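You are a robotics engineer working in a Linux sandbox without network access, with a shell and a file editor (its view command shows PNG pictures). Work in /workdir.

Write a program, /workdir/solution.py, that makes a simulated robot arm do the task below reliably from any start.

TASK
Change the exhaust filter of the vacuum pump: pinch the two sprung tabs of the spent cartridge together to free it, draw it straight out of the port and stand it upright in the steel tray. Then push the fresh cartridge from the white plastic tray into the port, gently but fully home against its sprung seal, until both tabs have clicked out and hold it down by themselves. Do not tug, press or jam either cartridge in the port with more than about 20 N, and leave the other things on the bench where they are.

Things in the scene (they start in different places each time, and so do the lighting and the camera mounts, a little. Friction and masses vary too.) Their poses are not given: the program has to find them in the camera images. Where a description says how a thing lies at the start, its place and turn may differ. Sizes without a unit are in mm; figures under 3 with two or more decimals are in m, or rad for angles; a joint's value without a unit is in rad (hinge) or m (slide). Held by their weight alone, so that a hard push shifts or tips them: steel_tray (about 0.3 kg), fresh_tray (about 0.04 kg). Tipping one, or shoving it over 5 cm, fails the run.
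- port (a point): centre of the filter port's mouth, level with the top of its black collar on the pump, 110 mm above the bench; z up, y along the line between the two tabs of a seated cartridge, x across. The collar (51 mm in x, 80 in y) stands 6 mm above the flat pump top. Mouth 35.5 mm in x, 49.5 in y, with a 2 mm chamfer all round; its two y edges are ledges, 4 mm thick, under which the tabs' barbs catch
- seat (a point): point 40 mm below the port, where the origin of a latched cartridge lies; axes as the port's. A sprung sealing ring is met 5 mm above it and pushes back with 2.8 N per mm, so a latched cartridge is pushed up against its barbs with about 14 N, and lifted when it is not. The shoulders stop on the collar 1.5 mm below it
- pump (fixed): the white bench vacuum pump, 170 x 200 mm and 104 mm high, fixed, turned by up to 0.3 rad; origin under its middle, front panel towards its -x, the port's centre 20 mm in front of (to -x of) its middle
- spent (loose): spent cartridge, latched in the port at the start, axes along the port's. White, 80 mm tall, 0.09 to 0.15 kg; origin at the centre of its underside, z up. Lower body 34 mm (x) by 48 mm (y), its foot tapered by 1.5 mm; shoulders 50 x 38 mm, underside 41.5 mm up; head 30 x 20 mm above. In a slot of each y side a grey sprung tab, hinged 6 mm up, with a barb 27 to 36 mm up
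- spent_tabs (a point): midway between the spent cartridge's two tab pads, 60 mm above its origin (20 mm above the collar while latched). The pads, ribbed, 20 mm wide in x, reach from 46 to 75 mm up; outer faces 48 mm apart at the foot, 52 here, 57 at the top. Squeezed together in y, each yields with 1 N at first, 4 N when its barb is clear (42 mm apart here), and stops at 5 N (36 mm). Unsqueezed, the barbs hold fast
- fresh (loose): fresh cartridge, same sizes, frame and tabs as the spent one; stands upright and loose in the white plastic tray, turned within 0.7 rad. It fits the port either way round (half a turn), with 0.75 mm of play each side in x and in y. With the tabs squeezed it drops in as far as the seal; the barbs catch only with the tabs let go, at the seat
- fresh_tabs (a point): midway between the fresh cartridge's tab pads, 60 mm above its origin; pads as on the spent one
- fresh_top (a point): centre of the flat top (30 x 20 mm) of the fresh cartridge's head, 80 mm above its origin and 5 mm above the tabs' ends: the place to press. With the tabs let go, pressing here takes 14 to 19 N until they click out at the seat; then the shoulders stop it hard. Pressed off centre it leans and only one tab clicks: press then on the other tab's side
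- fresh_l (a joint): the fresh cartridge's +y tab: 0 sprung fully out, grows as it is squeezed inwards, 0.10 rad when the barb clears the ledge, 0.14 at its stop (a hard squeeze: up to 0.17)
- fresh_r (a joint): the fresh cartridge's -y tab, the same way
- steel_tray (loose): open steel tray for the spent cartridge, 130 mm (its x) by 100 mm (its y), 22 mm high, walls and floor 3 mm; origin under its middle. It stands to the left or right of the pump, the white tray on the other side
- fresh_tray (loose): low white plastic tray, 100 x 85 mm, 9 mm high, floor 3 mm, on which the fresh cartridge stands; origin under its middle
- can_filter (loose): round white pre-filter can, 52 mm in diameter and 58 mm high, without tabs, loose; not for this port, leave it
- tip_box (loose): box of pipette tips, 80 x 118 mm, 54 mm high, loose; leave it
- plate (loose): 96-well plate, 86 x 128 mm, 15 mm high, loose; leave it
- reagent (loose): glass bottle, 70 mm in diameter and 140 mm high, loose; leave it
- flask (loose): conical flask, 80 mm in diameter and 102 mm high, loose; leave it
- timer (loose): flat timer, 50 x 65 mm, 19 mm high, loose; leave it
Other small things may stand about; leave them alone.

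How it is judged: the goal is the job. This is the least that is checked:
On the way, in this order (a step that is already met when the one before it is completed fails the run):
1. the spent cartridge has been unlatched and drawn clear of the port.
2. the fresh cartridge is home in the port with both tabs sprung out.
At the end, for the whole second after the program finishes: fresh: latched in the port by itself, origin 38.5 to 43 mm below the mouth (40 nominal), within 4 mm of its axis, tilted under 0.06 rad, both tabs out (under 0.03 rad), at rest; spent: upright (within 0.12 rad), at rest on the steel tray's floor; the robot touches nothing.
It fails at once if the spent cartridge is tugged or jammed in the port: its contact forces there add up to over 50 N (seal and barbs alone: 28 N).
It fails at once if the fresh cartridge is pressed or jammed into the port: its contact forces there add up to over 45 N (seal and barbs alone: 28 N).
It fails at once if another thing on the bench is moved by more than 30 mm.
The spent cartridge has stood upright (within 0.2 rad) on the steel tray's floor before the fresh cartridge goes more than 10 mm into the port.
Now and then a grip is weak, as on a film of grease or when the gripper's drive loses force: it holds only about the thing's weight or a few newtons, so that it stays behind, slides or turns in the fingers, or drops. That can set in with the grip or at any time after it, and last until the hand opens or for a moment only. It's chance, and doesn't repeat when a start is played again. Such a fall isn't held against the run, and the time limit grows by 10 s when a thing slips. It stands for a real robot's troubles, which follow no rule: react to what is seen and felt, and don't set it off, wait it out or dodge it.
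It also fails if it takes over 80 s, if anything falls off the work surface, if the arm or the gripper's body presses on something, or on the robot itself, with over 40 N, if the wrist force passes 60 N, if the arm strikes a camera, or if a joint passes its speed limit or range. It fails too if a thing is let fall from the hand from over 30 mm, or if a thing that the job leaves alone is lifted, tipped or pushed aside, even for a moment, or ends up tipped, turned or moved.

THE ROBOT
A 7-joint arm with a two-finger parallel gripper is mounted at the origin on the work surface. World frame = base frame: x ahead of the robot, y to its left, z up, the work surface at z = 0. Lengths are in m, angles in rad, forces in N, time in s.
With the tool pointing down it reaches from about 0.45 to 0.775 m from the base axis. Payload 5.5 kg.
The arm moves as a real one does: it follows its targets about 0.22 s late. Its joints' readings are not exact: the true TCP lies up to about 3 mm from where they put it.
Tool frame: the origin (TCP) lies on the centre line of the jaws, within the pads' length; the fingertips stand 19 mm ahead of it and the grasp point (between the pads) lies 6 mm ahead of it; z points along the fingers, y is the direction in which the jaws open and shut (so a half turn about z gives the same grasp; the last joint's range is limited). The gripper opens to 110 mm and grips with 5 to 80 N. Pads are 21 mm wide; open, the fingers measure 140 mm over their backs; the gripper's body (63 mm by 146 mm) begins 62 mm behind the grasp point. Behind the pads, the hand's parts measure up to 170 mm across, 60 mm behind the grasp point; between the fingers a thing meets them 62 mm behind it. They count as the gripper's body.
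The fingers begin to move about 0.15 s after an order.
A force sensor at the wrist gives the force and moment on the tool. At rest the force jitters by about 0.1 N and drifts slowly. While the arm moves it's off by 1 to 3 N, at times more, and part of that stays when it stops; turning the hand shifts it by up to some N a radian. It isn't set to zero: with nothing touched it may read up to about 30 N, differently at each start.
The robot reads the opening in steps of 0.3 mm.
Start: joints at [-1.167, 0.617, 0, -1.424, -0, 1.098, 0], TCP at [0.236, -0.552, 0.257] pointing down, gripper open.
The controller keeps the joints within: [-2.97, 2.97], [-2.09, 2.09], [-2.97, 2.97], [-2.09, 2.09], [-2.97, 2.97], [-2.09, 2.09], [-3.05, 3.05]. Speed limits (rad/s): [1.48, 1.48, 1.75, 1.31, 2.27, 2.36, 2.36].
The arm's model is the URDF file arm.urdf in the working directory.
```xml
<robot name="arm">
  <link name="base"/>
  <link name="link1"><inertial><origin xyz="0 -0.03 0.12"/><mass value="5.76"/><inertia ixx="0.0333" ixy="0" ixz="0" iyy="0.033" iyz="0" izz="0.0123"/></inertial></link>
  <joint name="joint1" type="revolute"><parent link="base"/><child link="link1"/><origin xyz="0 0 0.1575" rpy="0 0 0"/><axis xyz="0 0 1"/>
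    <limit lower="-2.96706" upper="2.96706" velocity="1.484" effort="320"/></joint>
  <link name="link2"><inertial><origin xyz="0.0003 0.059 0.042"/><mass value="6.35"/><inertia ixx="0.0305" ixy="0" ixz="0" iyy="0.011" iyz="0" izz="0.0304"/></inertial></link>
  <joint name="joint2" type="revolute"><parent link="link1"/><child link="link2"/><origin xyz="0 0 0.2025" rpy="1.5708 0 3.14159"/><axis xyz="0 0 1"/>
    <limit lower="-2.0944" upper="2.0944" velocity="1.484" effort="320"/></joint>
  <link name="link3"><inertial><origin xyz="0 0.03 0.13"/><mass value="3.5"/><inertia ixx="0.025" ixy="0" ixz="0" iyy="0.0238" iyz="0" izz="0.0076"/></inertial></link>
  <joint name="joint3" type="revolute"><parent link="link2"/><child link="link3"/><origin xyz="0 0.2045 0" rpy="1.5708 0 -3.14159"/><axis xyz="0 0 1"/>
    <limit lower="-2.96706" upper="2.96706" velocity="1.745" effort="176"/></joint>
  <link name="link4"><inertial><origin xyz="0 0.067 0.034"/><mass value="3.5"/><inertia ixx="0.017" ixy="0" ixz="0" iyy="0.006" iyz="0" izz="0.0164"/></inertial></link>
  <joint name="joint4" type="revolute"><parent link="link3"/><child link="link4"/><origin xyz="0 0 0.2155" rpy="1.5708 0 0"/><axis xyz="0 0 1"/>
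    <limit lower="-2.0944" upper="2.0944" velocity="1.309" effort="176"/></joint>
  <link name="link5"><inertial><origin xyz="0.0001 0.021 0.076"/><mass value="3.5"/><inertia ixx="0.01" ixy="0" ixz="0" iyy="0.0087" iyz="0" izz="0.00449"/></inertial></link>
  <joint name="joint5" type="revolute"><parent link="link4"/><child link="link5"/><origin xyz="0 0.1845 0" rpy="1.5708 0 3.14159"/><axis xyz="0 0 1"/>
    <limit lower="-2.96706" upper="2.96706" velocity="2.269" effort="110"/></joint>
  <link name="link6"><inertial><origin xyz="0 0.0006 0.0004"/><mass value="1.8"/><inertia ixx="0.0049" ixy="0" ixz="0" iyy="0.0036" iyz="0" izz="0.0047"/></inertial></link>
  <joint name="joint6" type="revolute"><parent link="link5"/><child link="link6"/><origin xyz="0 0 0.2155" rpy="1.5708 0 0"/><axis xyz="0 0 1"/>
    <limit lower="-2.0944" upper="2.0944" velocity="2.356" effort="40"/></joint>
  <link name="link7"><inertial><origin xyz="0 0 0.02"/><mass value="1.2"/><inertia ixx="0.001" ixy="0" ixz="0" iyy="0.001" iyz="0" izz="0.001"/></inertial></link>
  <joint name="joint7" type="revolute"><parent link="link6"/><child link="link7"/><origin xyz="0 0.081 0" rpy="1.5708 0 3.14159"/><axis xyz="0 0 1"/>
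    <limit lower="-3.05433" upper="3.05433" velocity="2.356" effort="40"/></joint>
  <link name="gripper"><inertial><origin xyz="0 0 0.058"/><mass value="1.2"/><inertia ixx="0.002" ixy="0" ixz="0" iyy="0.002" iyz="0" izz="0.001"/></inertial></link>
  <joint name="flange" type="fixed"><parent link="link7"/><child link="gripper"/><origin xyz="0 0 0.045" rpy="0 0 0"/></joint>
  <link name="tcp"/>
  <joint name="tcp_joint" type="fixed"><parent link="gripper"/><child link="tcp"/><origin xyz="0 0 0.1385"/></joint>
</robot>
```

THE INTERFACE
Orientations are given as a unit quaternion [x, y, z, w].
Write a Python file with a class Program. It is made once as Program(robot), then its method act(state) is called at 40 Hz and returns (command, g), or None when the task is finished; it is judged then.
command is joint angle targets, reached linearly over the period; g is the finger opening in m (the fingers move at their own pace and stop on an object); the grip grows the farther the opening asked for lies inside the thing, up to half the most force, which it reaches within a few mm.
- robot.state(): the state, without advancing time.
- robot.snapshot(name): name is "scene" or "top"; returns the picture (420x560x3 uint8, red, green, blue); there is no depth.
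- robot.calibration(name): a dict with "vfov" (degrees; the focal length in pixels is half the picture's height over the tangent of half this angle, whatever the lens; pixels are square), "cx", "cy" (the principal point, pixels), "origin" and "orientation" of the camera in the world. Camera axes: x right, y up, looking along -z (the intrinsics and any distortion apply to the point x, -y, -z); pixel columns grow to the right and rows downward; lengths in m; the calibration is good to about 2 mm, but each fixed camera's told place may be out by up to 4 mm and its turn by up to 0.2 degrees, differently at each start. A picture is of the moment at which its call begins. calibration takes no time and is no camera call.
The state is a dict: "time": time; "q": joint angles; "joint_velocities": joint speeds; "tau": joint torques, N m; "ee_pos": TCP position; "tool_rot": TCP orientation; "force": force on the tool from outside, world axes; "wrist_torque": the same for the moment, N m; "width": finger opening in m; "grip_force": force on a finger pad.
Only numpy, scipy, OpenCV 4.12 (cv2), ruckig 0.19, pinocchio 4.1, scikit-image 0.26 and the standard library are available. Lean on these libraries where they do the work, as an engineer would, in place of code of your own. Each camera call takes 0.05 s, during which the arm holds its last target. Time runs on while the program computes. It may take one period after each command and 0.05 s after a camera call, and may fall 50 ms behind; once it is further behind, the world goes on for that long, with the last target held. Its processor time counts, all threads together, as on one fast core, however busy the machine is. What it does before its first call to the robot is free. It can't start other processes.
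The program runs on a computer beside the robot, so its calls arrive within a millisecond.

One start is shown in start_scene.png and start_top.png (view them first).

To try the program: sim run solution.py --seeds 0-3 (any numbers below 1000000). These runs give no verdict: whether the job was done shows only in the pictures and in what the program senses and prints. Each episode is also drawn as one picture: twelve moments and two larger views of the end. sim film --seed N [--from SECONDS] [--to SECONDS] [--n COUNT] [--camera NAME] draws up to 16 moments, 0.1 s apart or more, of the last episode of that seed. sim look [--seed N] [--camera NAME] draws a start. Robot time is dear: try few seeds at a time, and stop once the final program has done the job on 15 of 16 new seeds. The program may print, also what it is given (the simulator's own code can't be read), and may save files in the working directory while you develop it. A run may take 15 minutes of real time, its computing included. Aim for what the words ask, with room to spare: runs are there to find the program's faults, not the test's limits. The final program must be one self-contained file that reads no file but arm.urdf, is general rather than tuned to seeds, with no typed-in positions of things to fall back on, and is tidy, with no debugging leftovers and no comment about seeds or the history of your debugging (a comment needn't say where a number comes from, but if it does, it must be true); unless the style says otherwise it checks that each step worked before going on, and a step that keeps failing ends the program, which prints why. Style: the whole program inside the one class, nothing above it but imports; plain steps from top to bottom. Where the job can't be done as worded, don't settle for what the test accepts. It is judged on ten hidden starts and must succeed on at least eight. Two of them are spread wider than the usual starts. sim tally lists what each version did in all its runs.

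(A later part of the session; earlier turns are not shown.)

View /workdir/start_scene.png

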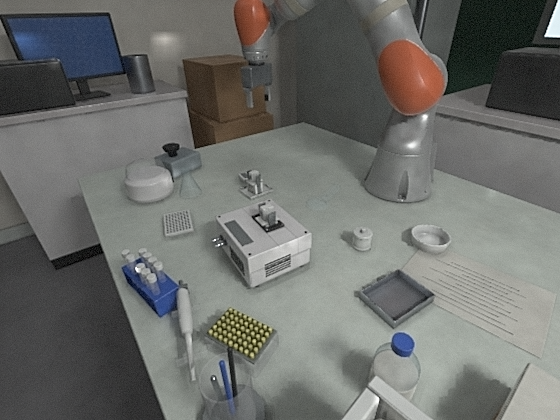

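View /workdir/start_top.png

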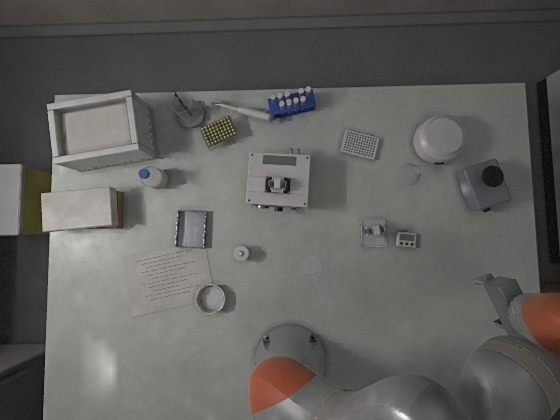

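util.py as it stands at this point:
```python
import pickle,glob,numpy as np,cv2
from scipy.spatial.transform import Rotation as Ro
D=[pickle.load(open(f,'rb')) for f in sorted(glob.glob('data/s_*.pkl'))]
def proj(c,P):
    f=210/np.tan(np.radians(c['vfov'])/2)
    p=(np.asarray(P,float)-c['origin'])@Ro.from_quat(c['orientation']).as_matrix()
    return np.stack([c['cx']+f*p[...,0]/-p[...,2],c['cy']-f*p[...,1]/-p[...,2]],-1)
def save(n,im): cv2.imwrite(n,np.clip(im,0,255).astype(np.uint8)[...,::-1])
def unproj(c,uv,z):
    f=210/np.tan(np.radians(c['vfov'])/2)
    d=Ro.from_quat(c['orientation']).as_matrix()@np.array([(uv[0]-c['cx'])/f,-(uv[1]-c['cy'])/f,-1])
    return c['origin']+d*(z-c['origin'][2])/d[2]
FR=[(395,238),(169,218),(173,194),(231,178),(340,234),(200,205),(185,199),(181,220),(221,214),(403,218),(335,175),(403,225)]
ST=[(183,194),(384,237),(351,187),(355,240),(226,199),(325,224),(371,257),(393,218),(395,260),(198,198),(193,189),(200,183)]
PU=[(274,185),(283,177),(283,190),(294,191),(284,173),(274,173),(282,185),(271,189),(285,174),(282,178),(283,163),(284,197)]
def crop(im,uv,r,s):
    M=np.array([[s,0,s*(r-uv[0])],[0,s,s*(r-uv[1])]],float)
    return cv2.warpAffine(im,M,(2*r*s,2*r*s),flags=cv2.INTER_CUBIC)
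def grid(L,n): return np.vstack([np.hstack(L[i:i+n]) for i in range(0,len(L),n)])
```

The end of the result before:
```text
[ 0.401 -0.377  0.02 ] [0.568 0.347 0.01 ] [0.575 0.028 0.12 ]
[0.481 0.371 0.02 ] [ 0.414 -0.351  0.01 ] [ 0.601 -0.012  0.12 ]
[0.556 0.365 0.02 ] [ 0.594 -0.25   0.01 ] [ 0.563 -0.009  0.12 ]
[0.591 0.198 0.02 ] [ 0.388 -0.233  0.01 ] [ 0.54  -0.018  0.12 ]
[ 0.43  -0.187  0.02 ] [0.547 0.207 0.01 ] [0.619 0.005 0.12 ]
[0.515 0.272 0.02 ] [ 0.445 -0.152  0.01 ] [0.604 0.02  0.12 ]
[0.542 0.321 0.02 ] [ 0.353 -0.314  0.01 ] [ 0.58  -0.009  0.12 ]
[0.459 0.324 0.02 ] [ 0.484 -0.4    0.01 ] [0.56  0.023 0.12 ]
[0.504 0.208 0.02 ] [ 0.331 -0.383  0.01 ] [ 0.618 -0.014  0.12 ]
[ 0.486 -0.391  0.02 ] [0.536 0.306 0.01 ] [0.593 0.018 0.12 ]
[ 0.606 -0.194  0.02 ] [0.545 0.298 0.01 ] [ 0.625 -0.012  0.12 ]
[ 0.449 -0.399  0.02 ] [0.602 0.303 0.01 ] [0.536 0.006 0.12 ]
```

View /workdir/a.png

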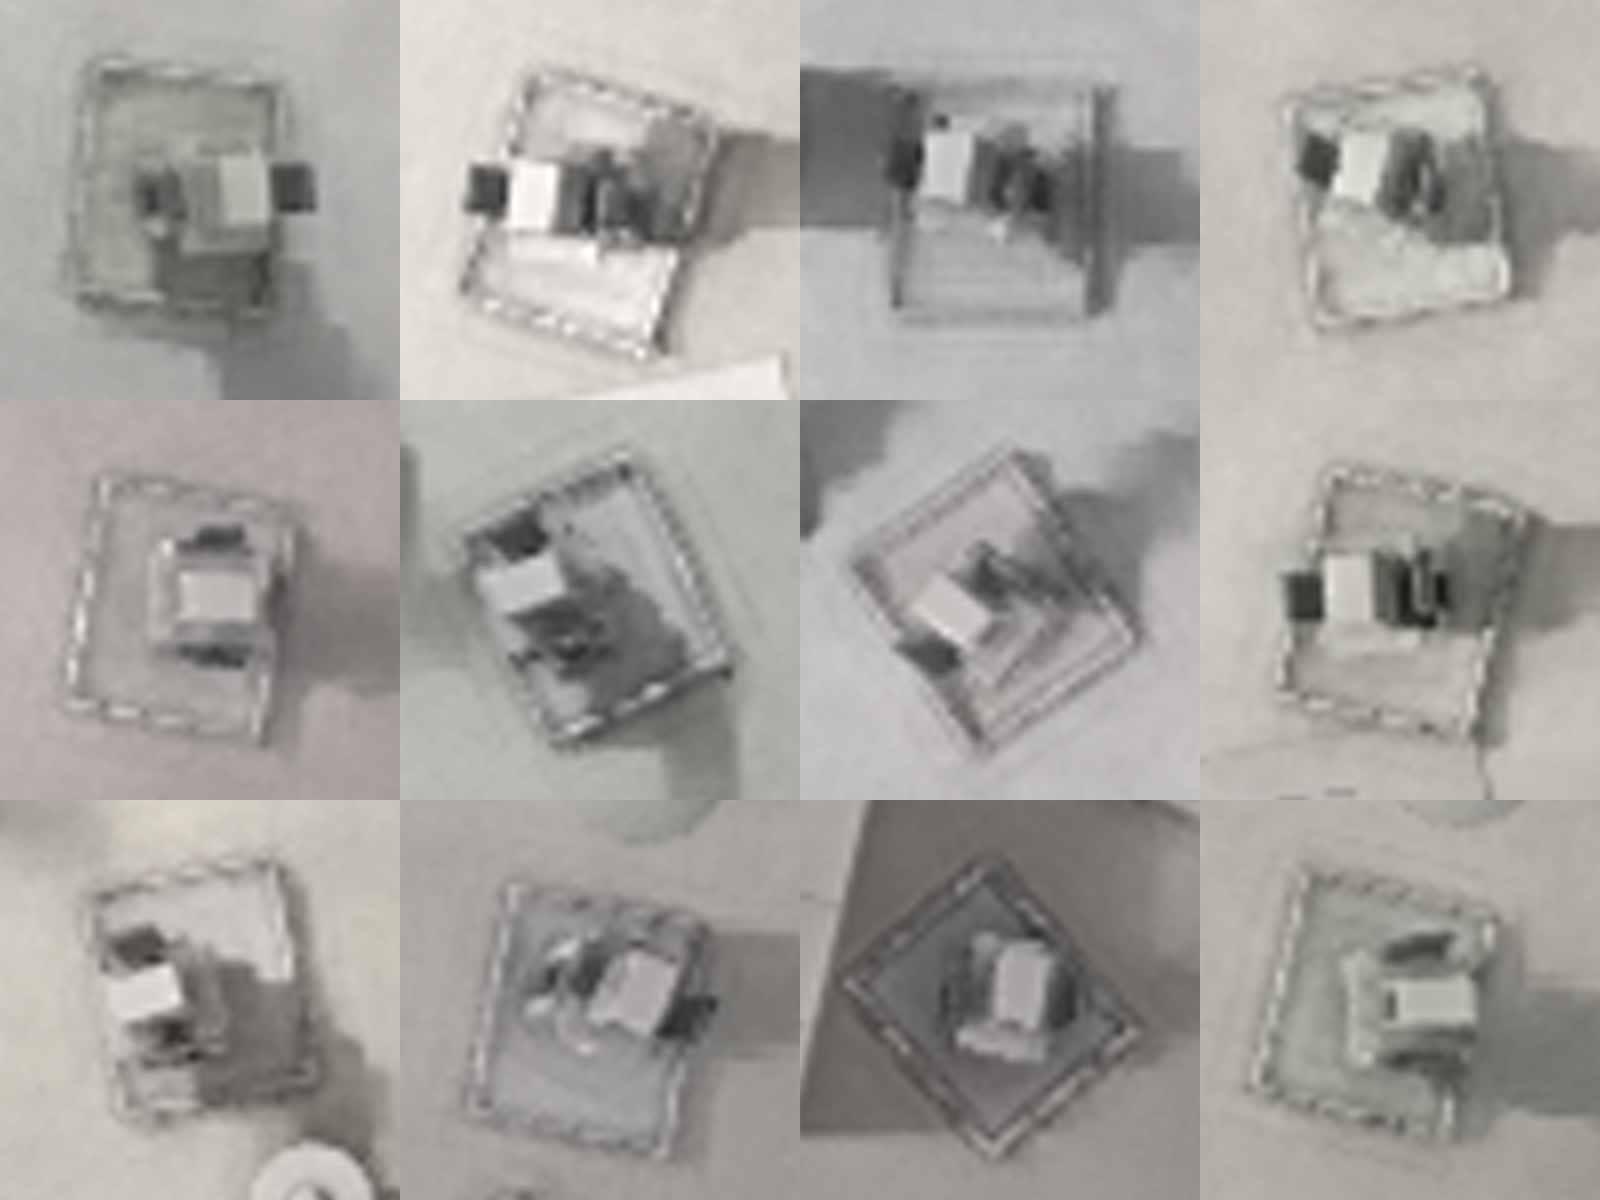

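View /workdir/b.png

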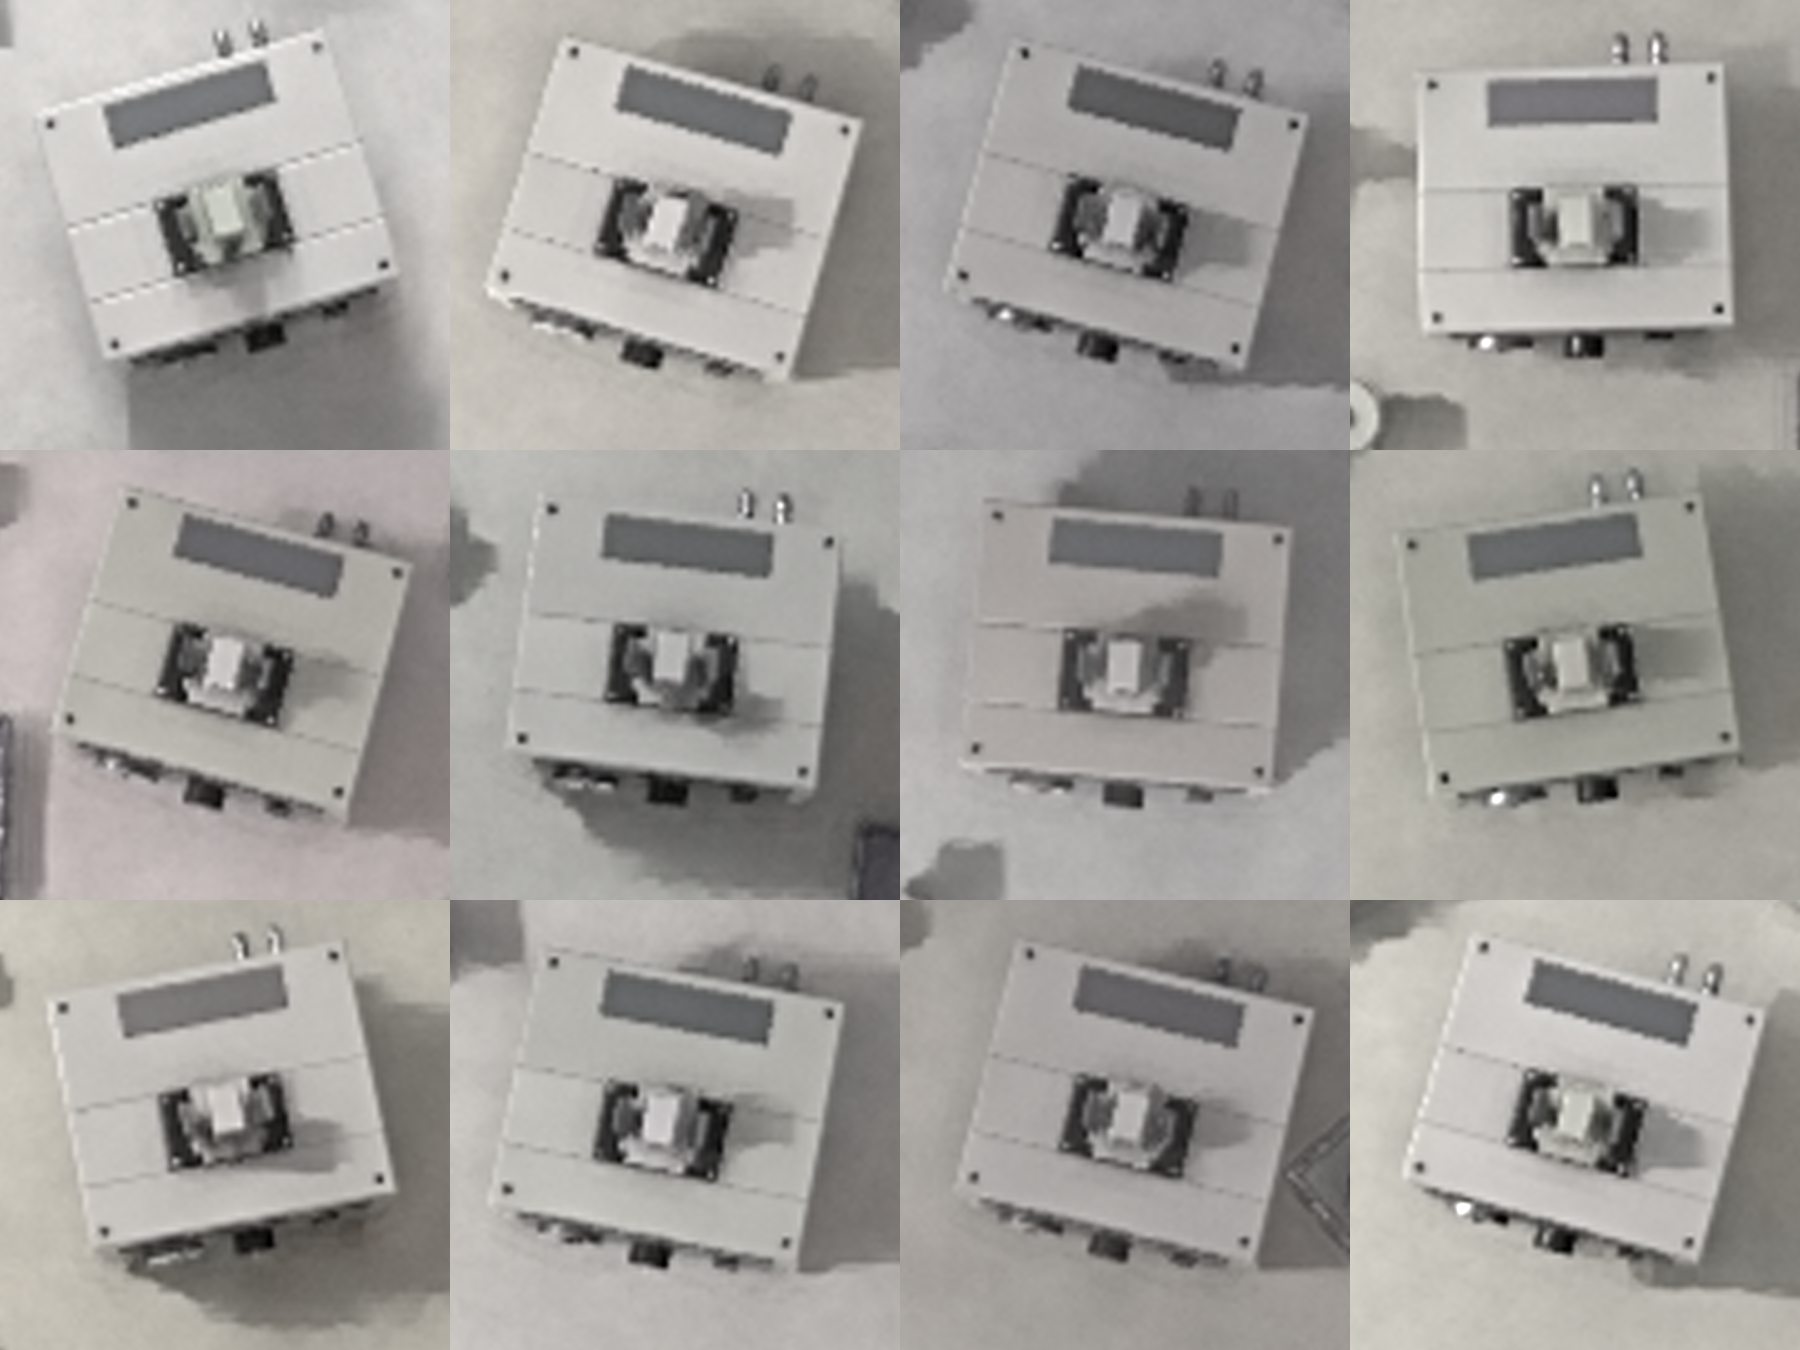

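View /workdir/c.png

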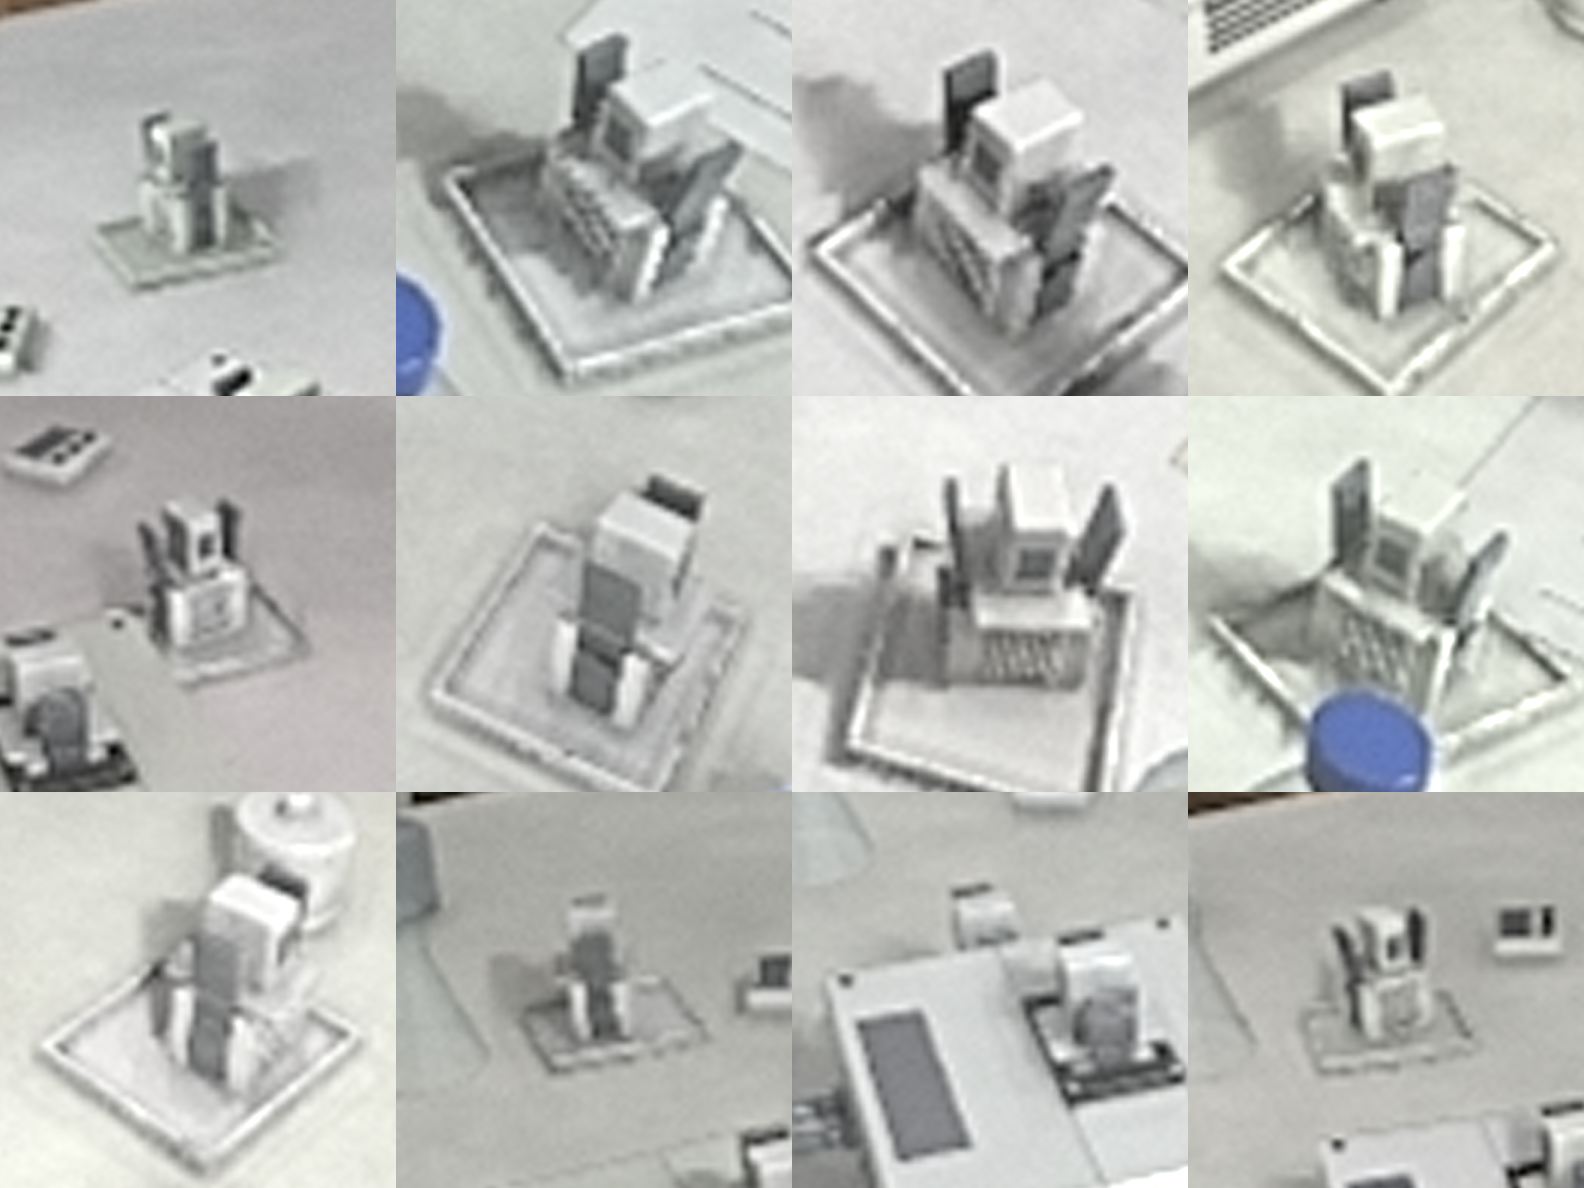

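```bash
cd /workdir; cat > t1.py <<'E'
from util import *
from scipy.optimize import minimize
from scipy.ndimage import map_coordinates as mc
def rect(d,n,p,z,r=.12,s=.0005):
    a=np.arange(-r,r+1e-9,s); X,Y=np.meshgrid(a,a,indexing='ij')
    c,sn=np.cos(p[2]),np.sin(p[2])
    uv=proj(d[n+'_cal'],np.stack([p[0]+c*X-sn*Y,p[1]+sn*X+c*Y,0*X+z],-1)).astype(np.float32)
    return cv2.remap(np.mean(d[n],0).mean(2).astype(np.float32),uv[...,0],uv[...,1],cv2.INTER_CUBIC),X,Y
out=[];out2=[]
for d,pu in zip(D,PU):
    p0=unproj(d['top_cal'],pu,.11)
    def cost(p):
        I,X,Y=rect(d,'top',p,.104,.1,.002)
        T=1.*((abs(X-.08)<.014)&(abs(Y)<.055))+((abs(X)<.0255)&(abs(Y)<.04)&(abs(Y)>.022))
        m=(X>-.06)&(abs(Y)<.09)
        return np.corrcoef(I[m],T[m])[0,1]
    a=min(np.arange(-.35,.35,.05),key=lambda a:cost([*p0[:2],a]))
    p=minimize(lambda v:cost(v*[1,1,10]),[*p0[:2],a/10],method='Nelder-Mead',options=dict(initial_simplex=np.array([*p0[:2],a/10])+np.vstack([np.zeros(3),np.eye(3)*.003]),xatol=1e-5)).x*[1,1,10]
    print(p); out.append(rect(d,'top',p,.104)[0]);out2.append(rect(d,'scene',p,.104)[0])
m=np.mean(out,0);m2=np.mean(out2,0)
cv2.imwrite('a.png',cv2.resize(np.hstack([m,m2])*1.3,None,fx=2,fy=2))
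g=cv2.GaussianBlur(m,(0,0),2)
for sx,sy in[(-.057,-.09),(-.057,.09),(.097,-.09),(.097,.09)]:
    i,j=int((sx+.12)/.0005),int((sy+.12)/.0005); w=g[i-12:i+13,j-12:j+13]; k=np.unravel_index(w.argmin(),w.shape); print((i-12+k[0])*.5-120,(j-12+k[1])*.5-120)
def edges(v): 
    from scipy.signal import find_peaks
    dv=np.gradient(v); return [(k*.5-120,round(float(dv[k]),1)) for k in find_peaks(abs(dv),height=2)[0]]
print(edges(m[:,300:312].mean(1)));print(edges(m[390:410].mean(0)));print(edges(m[230:250].mean(0)))
save('b.png',grid([crop(np.mean(d['top'],0)*1.3,p,33,5) for d,p in zip(D,ST)],4))
E
python t1.py
```

View /workdir/a.png

View /workdir/b.png

```text
[0.5808862  0.0297683  0.26294751]
[ 0.60120975 -0.00658469 -0.29721187]
[ 0.56495959 -0.00621275 -0.25579163]
[ 0.54191324 -0.01836624  0.04277652]
[ 0.62450016  0.00490558 -0.26018175]
[ 0.61225906  0.02199831 -0.13847525]
[ 0.5853202  -0.00841947 -0.07998906]
[0.56602168 0.02575526 0.16215472]
[ 0.62461737 -0.01330011  0.15282947]
[ 0.59384377  0.02597363 -0.16897626]
[ 0.62899402 -0.01411552 -0.22100224]
[ 0.54206917  0.00518661 -0.28816107]
-56.5 -91.5
-58.0 89.0
93.5 -90.5
92.5 90.0
[(np.float64(-79.5), -11.7), (np.float64(-69.0), 8.4), (np.float64(-68.0), 8.4), (np.float64(-28.0), -9.5), (np.float64(-24.0), 2.7), (np.float64(-20.0), -3.3), (np.float64(18.0), 2.4), (np.float64(24.5), 9.6), (np.float64(65.0), -7.8), (np.float64(94.5), 7.6), (np.float64(100.5), -2.5)]
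[(np.float64(-98.5), 5.4), (np.float64(-55.0), -8.0), (np.float64(55.0), 7.9), (np.float64(100.5), -2.3)]
[(np.float64(-99.5), 6.2), (np.float64(-40.5), -9.8), (np.float64(-29.5), 5.3), (np.float64(-23.0), -3.2), (np.float64(-9.0), 6.6), (np.float64(11.5), -8.9), (np.float64(31.0), -4.9), (np.float64(40.0), 9.0), (np.float64(100.0), -2.7)]
[ WARN:0@6.537] global loadsave.cpp:1063 imwrite_ Unsupported depth image for selected encoder is fallbacked to CV_8U.
```

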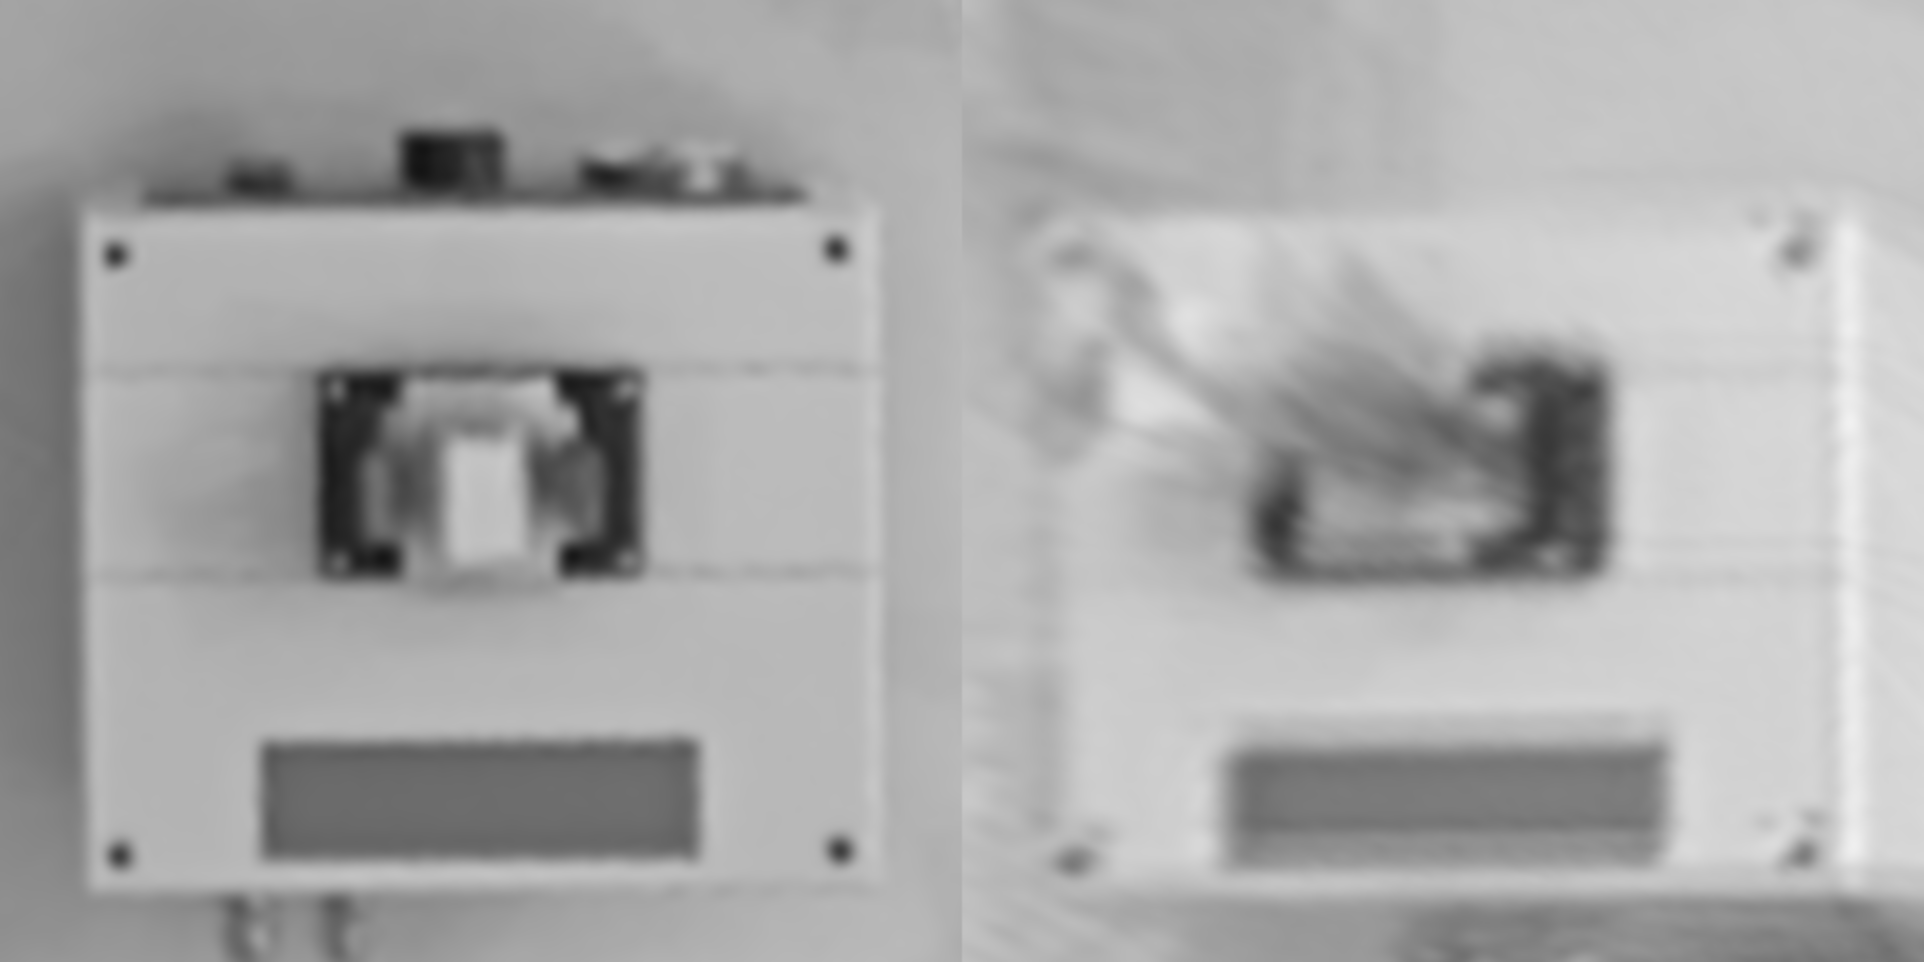

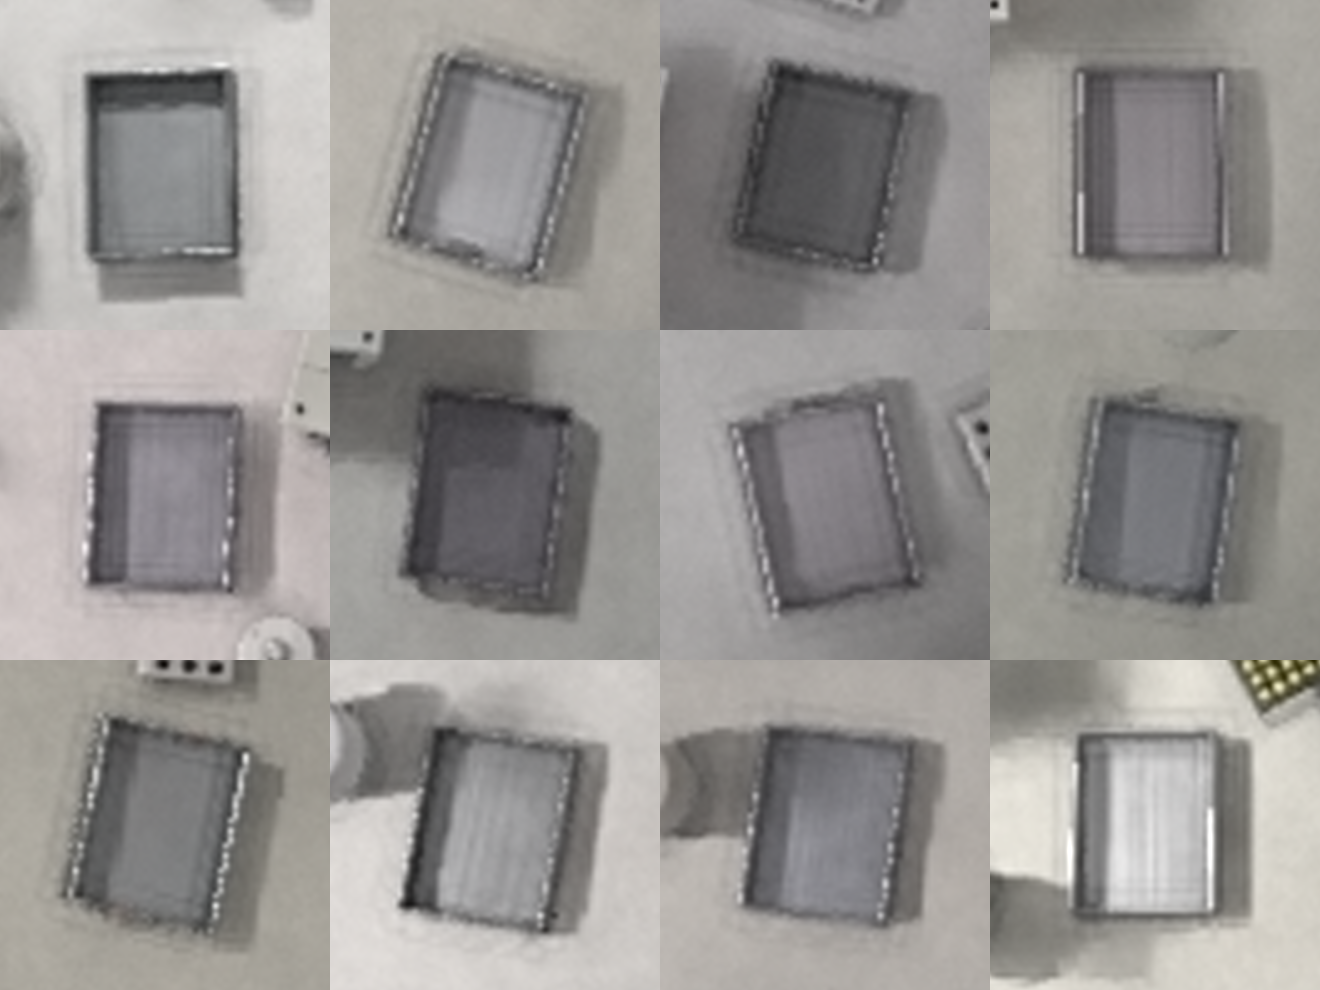

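```bash
cd /workdir; cat > vis.py <<'E'
import itertools
import cv2
import numpy as np
from scipy.optimize import minimize
from scipy.spatial.transform import Rotation


class Program:
    PUMP_TOP = 0.104
    PORT_Z = 0.110
    FLOOR = 0.003
    BENCH = np.array([[0.20, -0.62], [0.80, 0.62]])   # corners of the searched area
    CELL = 0.002                                      # grid step of plan views

    # ------------------------------------------------------------------ seeing

    def look(self, shots=3):
        """Store each camera's log brightness, averaged over a few shots, with its projection."""
        self.views = {}
        for name in ("top", "scene"):
            cal = self.robot.calibration(name)
            rgb = np.mean([self.robot.snapshot(name) for _ in range(shots)], axis=0, dtype=np.float32)
            focal = rgb.shape[0] / 2 / np.tan(np.radians(cal["vfov"]) / 2)
            lens = np.array([[focal, 0, -cal["cx"]], [0, -focal, -cal["cy"]], [0, 0, -1]])
            self.views[name] = dict(rgb=rgb, log=np.log(rgb.mean(axis=2) + 10), origin=np.array(cal["origin"]),
                                    matrix=lens @ Rotation.from_quat(cal["orientation"]).as_matrix().T)

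    @staticmethod
    def project(view, points):
        rays = (points - view["origin"]) @ view["matrix"].T
        return rays[..., :2] / rays[..., 2:]

    @staticmethod
    def turn(yaw):
        c, s = np.cos(yaw), np.sin(yaw)
        return np.array([[c, -s, 0], [s, c, 0], [0, 0, 1]])

    def grid(self, low, high, z):
        x, y = np.meshgrid(*[np.arange(a, b + self.CELL / 2, self.CELL) for a, b in zip(low, high)], indexing="ij")
        return np.stack([x, y, np.full_like(x, z)], axis=-1)

    def sample(self, view, image, points):
        pixels = self.project(view, points).astype(np.float32)
        return cv2.remap(image, pixels, None, cv2.INTER_CUBIC, borderMode=cv2.BORDER_REPLICATE)

    @staticmethod
    def polish(score, start, steps):
        """Climb from start to the nearest maximum of score; returns the place and its score."""
        start, steps = np.array(start), np.array(steps)
        simplex = np.vstack([np.zeros(len(start)), np.eye(len(start))])
        best = minimize(lambda v: -score(start + v * steps), simplex[0], method="Nelder-Mead",
                        options=dict(initial_simplex=simplex, xatol=0.05, fatol=1e-3, maxfev=120))
        return start + best.x * steps, -best.fun

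    def find_port(self):
        """Match the dark marks on the pump's top (collar, label, screws); returns x, y, yaw and a score."""
        top = self.views["top"]
        local = self.grid((-0.06, -0.096), (0.10, 0.096), 0.0)
        x, y = local[..., 0], abs(local[..., 1])

        def inside(*margins):
            return np.clip(np.min(margins, axis=0) / 0.004 + 0.5, 0, 1)

        collar = inside(0.0255 - abs(x), 0.040 - y, y - 0.020 - 0.010 * (abs(x) < 0.016))
        label = inside(0.015 - abs(x - 0.081), 0.055 - y)
        screws = inside(0.003 - np.hypot(abs(x - 0.020) - 0.075, y - 0.090))
        pattern = -(collar + 0.5 * label + screws).astype(np.float32)
        known = (abs(x) > 0.030) | (y > 0.032)
        local[..., 2] = np.where((abs(x) < 0.035) & (y < 0.050), self.PORT_Z, self.PUMP_TOP)

        best = (-1.0, None)
        for yaw in np.arange(-0.6, 0.61, 0.075):
            area = self.grid((0.30, -0.35), (0.88, 0.35), self.PUMP_TOP) @ self.turn(yaw).T
            match = cv2.matchTemplate(self.sample(top, top["log"], area), pattern, cv2.TM_CCOEFF_NORMED)
            _, score, _, (col, row) = cv2.minMaxLoc(match)
            if score > best[0]:
                best = (score, [*(area[row, col] - self.turn(yaw) @ local[0, 0])[:2], yaw])

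        def agreement(pose):
            seen = self.sample(top, top["log"], local @ self.turn(pose[2]).T + [pose[0], pose[1], 0])
            return np.corrcoef(seen[known], pattern[known])[0, 1]

        return self.polish(agreement, best[1], (0.002, 0.002, 0.03))

    def rim_scores(self, size, height):
        """For every place on the bench, how well a rectangular rim fits there, and its best yaw."""
        top = self.views["top"]
        area = self.grid(*self.BENCH, height)
        plan = self.sample(top, top["log"], area)
        slope = [cv2.Sobel(plan, cv2.CV_32F, *order, scale=1 / 8) for order in ((0, 1), (1, 0))]
        busy = cv2.blur(np.tanh(np.hypot(*slope) / 0.03), (25, 25))
        best, best_yaw = np.full(plan.shape, -1.0), np.zeros(plan.shape)
        half = np.array(size) / 2 / self.CELL - 0.75
        for yaw in np.arange(-np.pi / 2, np.pi / 2, np.pi / 36):
            axes = self.turn(yaw)[:2, :2].T
            sides = []
            for normal, along, reach, length in ((*axes, *half), (*axes[::-1], *half[::-1])):
                across = abs(normal[0] * slope[0] + normal[1] * slope[1])
                edge = across / (across + abs(along[0] * slope[0] + along[1] * slope[1]) + 0.02)
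                line = np.zeros((71, 71), np.float32)
                ends = [tuple(np.round(35 + s * length * along[::-1]).astype(int)) for s in (-1, 1)]
                cv2.line(line, *ends, 1.0, 2)
                edge = cv2.filter2D(edge, -1, line / line.sum())
                for sign in (-1, 1):
                    shift = np.float32([[1, 0, sign * reach * normal[1]], [0, 1, sign * reach * normal[0]]])
                    sides.append(cv2.warpAffine(edge, shift, edge.shape[::-1]))
            score = (np.mean(sides, axis=0) + np.min(sides, axis=0)) / 2
            best_yaw[score > best] = yaw
            best = np.maximum(best, score)
        return area, best, best_yaw, busy

    def cartridge_blocks(self, squeeze=(0.0, 0.0)):
        """The cartridge as a list of (eight corners, is a grey tab), in its own frame."""
        def block(x, y, z):
            return np.array(list(itertools.product(x, y, z))) / 1000

        blocks = [(block((-17, 17), (-20, 20), (0, 41.5)), False), (block((-25, 25), (-19, 19), (41.5, 45.5)), False),
                  (block((-15, 15), (-10, 10), (45.5, 80)), False)]
        for side, angle in zip((1, -1), squeeze):
            pad = block((-10, 10), (21, 24), (46, 75))
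            pad[1::2, 1] += 0.0045
            pad[:, 1] -= angle * (pad[:, 2] - 0.006)
            blocks += [(pad * [1, side, 1], True), (block((-9, 9), (20, 24), (6, 46)) * [1, side, 1], True)]
            blocks += [(block(x, (20, 24), (0, 41.5)) * [1, side, 1], False) for x in ((-17, -10), (10, 17))]
        return blocks

    def draw(self, view, blocks, place, rotation, corner, size):
        """Draw blocks into a square patch of a view; returns per pixel the share of each kind of surface:
        white facing up, white facing sideways (two kinds), grey."""
        corners = np.array([b for b, _ in blocks]) @ rotation.T + place
        pixels = np.round(((self.project(view, corners) - corner + 0.5) * 3 - 0.5) * 16).astype(np.int32)
        eye = (view["origin"] - place) @ rotation
        faces = np.array([[0, 1, 3, 2], [4, 5, 7, 6], [0, 1, 5, 4], [2, 3, 7, 6], [0, 2, 6, 4], [1, 3, 7, 5]])
        up = int(np.argmax(abs(rotation[2])))
        paint = 255 * np.eye(4)
        canvas = np.zeros((3 * size, 3 * size, 4), np.uint8)
        centres = np.array([b[0] + b[7] for b, _ in blocks]) / 2
        toward = np.sign(eye)
        order = np.lexsort((centres[:, 0] * toward[0], centres[:, 2] * toward[2], np.round(centres[:, 1] * toward[1] / 0.03)))
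        for i in order:
            block, grey = blocks[i]
            for axis in range(3):
                near = int((block[7, axis] - block[0, axis]) * eye[axis] > 0)
                cv2.fillConvexPoly(canvas, pixels[i, faces[2 * axis + near]], paint[3 if grey else (axis - up) % 3], shift=4)
        return cv2.resize(canvas, (size, size), interpolation=cv2.INTER_AREA).astype(np.float32) / 255

    @staticmethod
    def detail(image):
        return cv2.GaussianBlur(image, (0, 0), 0.6) - cv2.GaussianBlur(image, (0, 0), 2.5)

    def hidden(self, view, point):
        """Whether the pump stands between a camera and a point."""
        ray = point + np.linspace(0.01, 0.4, 80)[:, None] * (view["origin"] - point)
        local = (ray - [*self.port[:2], 0]) @ self.turn(self.port[2]) - [0.020, 0, 0]
        return bool(np.any(np.all(abs(local) < [0.090, 0.105, self.PUMP_TOP], axis=1)))

    def patch(self, view, point):
        """Corner, size and detail of the part of a view that a cartridge centred on point would fill."""
        half = int(0.058 * np.linalg.norm(view["matrix"][1]) ** 0 * 370 / np.linalg.norm(point - view["origin"])) + 4
        corner = np.round(self.project(view, point)) - half
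        size = 2 * half + 1
        return corner, size, cv2.getRectSubPix(self.detail(view["log"]), (size, size), tuple(corner + half))

    def find_cartridge(self, near, reach):
        blocks = self.cartridge_blocks()
        tones = np.float32([0.25, -0.1, -0.1, -0.7])
        middle = np.array([0, 0, 0.045])
        base = np.array([*near, self.FLOOR])
        views = [v for v in self.views.values() if not self.hidden(v, base + [0, 0, 0.05])]
        area = self.grid(base[:2] - reach, base[:2] + reach, self.FLOOR)
        found = []
        patches = [self.patch(v, base + middle) for v in views]
        details = [self.detail(v["log"]) for v in views]
        for yaw in np.arange(-np.pi / 2, np.pi / 2, np.pi / 16):
            total = 0
            for view, (corner, size, _), det in zip(views, patches, details):
                template = self.detail(self.draw(view, blocks, base, self.turn(yaw), corner, size) @ tones)
                shift = self.project(view, area + middle) - self.project(view, base + middle)
                pad = int(abs(shift).max()) + 2
                window = cv2.getRectSubPix(det, (size + 2 * pad,) * 2, tuple(corner + size // 2))
                match = cv2.matchTemplate(window, template, cv2.TM_CCOEFF_NORMED)
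                total = total + cv2.remap(match, (shift + pad).astype(np.float32), None, cv2.INTER_LINEAR)
                # camera errors
            at = np.unravel_index(np.argmax(total), total.shape)
            found.append((total[at] / len(views), *area[at][:2], yaw))
        return sorted(found, reverse=True), views
E
cat > t2.py <<'E'
from util import *
import time,importlib,sys
from vis import Program
class R:
    def __init__(s,d): s.d=d;s.i=0
    def calibration(s,n): return s.d[n+'_cal']
    def snapshot(s,n): s.i+=1; return s.d[n][s.i%len(s.d[n])]
cv2.setNumThreads(1)
def peaks(area,S,Y,n=3):
    S=S.copy();o=[]
    for _ in range(n):
        a=np.unravel_index(S.argmax(),S.shape);o.append((S[a],*area[a][:2],Y[a]));S[np.linalg.norm(area-area[a],axis=-1)<.06]=-1
    return np.round(o,3)
if __name__=='__main__':
  for d,fr,st in zip(D,FR,ST):
    p=Program();p.robot=R(d);p.look();t=time.time()
    p.port,s=p.find_port();t1=time.time()
    print('port',p.port.round(4),round(s,2))
    area,S,Y,B=p.rim_scores((.13,.1),.02);t2=time.time()
    print(' steel',unproj(d['top_cal'],st,.01)[:2].round(3),peaks(area,S-.5*B,Y).tolist())
    area,S,Y,B=p.rim_scores((.1,.085),.008)
    f=unproj(d['top_cal'],fr,.01)[:2]
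    print(' white',f.round(3),peaks(area,S,Y).tolist());t3=time.time()
    F,v=p.find_cartridge(f,.04); print(' cart',len(v),np.round(F[:4],3).tolist(),np.round([t1-t,t2-t1,time.time()-t3],2))
E
python t2.py
```

```text
port [0.5791 0.0285 0.2689] 0.92
 steel [0.568 0.347] [[0.536, 0.566, 0.348, -0.0], [0.241, 0.452, 0.538, 0.436], [0.21, 0.474, -0.04, 0.262]]
 white [ 0.401 -0.381] [[0.533, 0.558, 0.35, -0.0], [0.532, 0.574, 0.026, 0.262], [0.499, 0.408, -0.368, -0.087]]
 cart 2 [[0.51, 0.407, -0.377, 0.0], [0.489, 0.407, -0.377, -0.196], [0.404, 0.411, -0.377, 0.196], [0.377, 0.403, -0.377, -0.393]] [0.1  0.61 0.03]
port [ 0.599  -0.0072 -0.2913] 0.93
 steel [ 0.414 -0.351] [[0.42, 0.408, -0.336, -0.349], [0.203, 0.56, 0.456, 0.087], [0.188, 0.53, 0.55, 0.087]]
 white [0.482 0.374] [[0.518, 0.748, 0.29, -1.134], [0.496, 0.482, 0.372, -0.349], [0.471, 0.638, -0.014, -0.262]]
 cart 2 [[0.33, 0.476, 0.376, -0.196], [0.282, 0.474, 0.376, -0.393], [0.273, 0.472, 0.376, 0.0], [0.239, 0.48, 0.378, 0.196]] [0.09 0.63 0.04]
port [ 0.5628 -0.007  -0.2448] 0.92
 steel [ 0.594 -0.25 ] [[0.366, 0.584, -0.24, -0.175], [0.285, 0.48, 0.456, -0.0], [0.241, 0.522, 0.55, -0.0]]
 white [0.558 0.368] [[0.514, 0.756, -0.25, 1.222], [0.507, 0.73, 0.226, -0.873], [0.501, 0.56, 0.364, -0.0]]
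 cart 2 [[0.349, 0.56, 0.372, -0.196], [0.319, 0.56, 0.372, 0.0], [0.264, 0.558, 0.368, -0.393], [0.261, 0.562, 0.372, 0.196]] [0.1  0.64 0.04]
port [ 0.5402 -0.0193  0.0484] 0.91
 steel [ 0.388 -0.233] [[0.446, 0.388, -0.228, -0.0], [0.364, 0.52, 0.544, -0.0], [0.22, 0.598, -0.076, 0.087]]
 white [0.593 0.2  ] [[0.506, 0.588, 0.198, 0.175], [0.487, 0.574, -0.02, 0.087], [0.461, 0.768, -0.246, 0.873]]
 cart 2 [[0.319, 0.595, 0.206, -0.196], [0.259, 0.591, 0.204, -0.393], [0.258, 0.599, 0.204, 0.0], [0.228, 0.581, 0.21, -0.785]] [0.1  0.67 0.04]
port [ 0.6224  0.004  -0.2535] 0.93
 steel [0.547 0.207] [[0.451, 0.544, 0.202, -0.0], [0.332, 0.52, 0.544, -0.0], [0.252, 0.518, 0.084, -0.087]]
 white [ 0.43  -0.189] [[0.509, 0.758, 0.272, -0.611], [0.497, 0.734, -0.238, 1.309], [0.486, 0.664, 0.0, -0.262]]
 cart 2 [[0.558, 0.43, -0.189, -1.571], [0.521, 0.43, -0.189, 1.374], [0.451, 0.43, -0.189, -1.374], [0.329, 0.43, -0.189, 1.178]] [0.11 0.67 0.03]
port [ 0.6101  0.021  -0.1305] 0.92
 steel [ 0.445 -0.152] [[0.293, 0.448, -0.146, -0.175], [0.274, 0.584, -0.13, -0.175], [0.223, 0.658, -0.04, -0.087]]
 white [0.516 0.275] [[0.53, 0.758, -0.29, 1.309], [0.504, 0.516, 0.278, 0.436], [0.479, 0.606, 0.024, -0.175]]
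 cart 2 [[0.481, 0.516, 0.289, -1.178], [0.433, 0.514, 0.291, -1.374], [0.348, 0.518, 0.285, -0.982], [0.306, 0.512, 0.293, -1.571]] [0.1  0.65 0.04]
port [ 0.5835 -0.0094 -0.0731] 0.89
 steel [ 0.353 -0.314] [[0.406, 0.354, -0.312, 0.175], [0.202, 0.656, 0.304, -0.349], [0.164, 0.738, 0.372, -0.611]]
 white [0.543 0.323] [[0.53, 0.748, 0.256, -0.785], [0.485, 0.538, 0.322, 0.611], [0.45, 0.618, -0.01, -0.087]]
 cart 2 [[0.376, 0.533, 0.321, 0.785], [0.369, 0.535, 0.323, 0.982], [0.275, 0.533, 0.321, 0.589], [0.274, 0.537, 0.325, 1.178]] [0.1  0.66 0.04]
port [0.5645 0.0241 0.1715] 0.9
 steel [ 0.484 -0.4  ] [[0.431, 0.478, -0.394, -0.175], [0.237, 0.532, 0.546, 0.087], [0.234, 0.632, -0.024, 0.175]]
 white [0.459 0.327] [[0.531, 0.744, 0.266, -1.047], [0.49, 0.74, -0.292, 0.96], [0.481, 0.462, 0.318, -0.175]]
 cart 2 [[0.378, 0.459, 0.327, 0.0], [0.35, 0.461, 0.329, 0.196], [0.295, 0.459, 0.327, -0.196], [0.261, 0.461, 0.329, 0.393]] [0.1  0.67 0.03]
port [ 0.6229 -0.0149  0.1644] 0.89
 steel [ 0.331 -0.383] [[0.388, 0.33, -0.378, -0.262], [0.222, 0.718, 0.326, -0.349], [0.202, 0.688, -0.068, 0.175]]
 white [0.505 0.21 ] [[0.519, 0.724, -0.288, 1.222], [0.493, 0.766, 0.26, -0.96], [0.487, 0.62, -0.02, 0.175]]
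 cart 2 [[0.401, 0.497, 0.222, -1.178], [0.359, 0.497, 0.224, -1.374], [0.312, 0.499, 0.218, -0.982], [0.28, 0.495, 0.228, -1.571]] [0.09 0.65 0.03]
port [ 0.592   0.0253 -0.1633] 0.93
 steel [0.536 0.306] [[0.409, 0.532, 0.306, -0.087], [0.19, 0.69, 0.344, -0.611], [0.187, 0.57, -0.136, -1.571]]
 white [ 0.487 -0.394] [[0.562, 0.752, 0.256, -1.396], [0.52, 0.742, -0.224, 1.396], [0.511, 0.758, 0.182, -1.484]]
 cart 2 [[0.445, 0.483, -0.384, -0.393], [0.414, 0.487, -0.386, -0.196], [0.376, 0.481, -0.382, -0.589], [0.343, 0.491, -0.386, 0.0]] [0.1  0.69 0.03]
port [ 0.6269 -0.0149 -0.2127] 0.94
 steel [0.545 0.298] [[0.438, 0.544, 0.294, -0.087], [0.222, 0.696, -0.186, -0.175], [0.201, 0.668, -0.08, -0.175]]
 white [ 0.607 -0.195] [[0.53, 0.75, -0.262, 1.047], [0.487, 0.604, -0.184, 0.698], [0.477, 0.666, -0.02, -0.175]]
 cart 1 [[0.45, 0.601, -0.191, 0.0], [0.449, 0.603, -0.191, -0.196], [0.38, 0.599, -0.191, 0.196], [0.378, 0.605, -0.191, -0.393]] [0.1  0.67 0.01]
port [ 0.5399  0.0044 -0.2787] 0.91
 steel [0.602 0.303] [[0.482, 0.602, 0.306, -0.0], [0.272, 0.732, 0.294, -0.0], [0.267, 0.61, 0.422, -1.484]]
 white [ 0.449 -0.403] [[0.556, 0.74, 0.206, -1.047], [0.522, 0.712, -0.23, 1.047], [0.473, 0.442, -0.394, -0.262]]
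 cart 2 [[0.439, 0.447, -0.397, -1.571], [0.382, 0.447, -0.397, 1.374], [0.371, 0.447, -0.399, -1.374], [0.311, 0.451, -0.391, -1.178]] [0.1  0.64 0.03]
```

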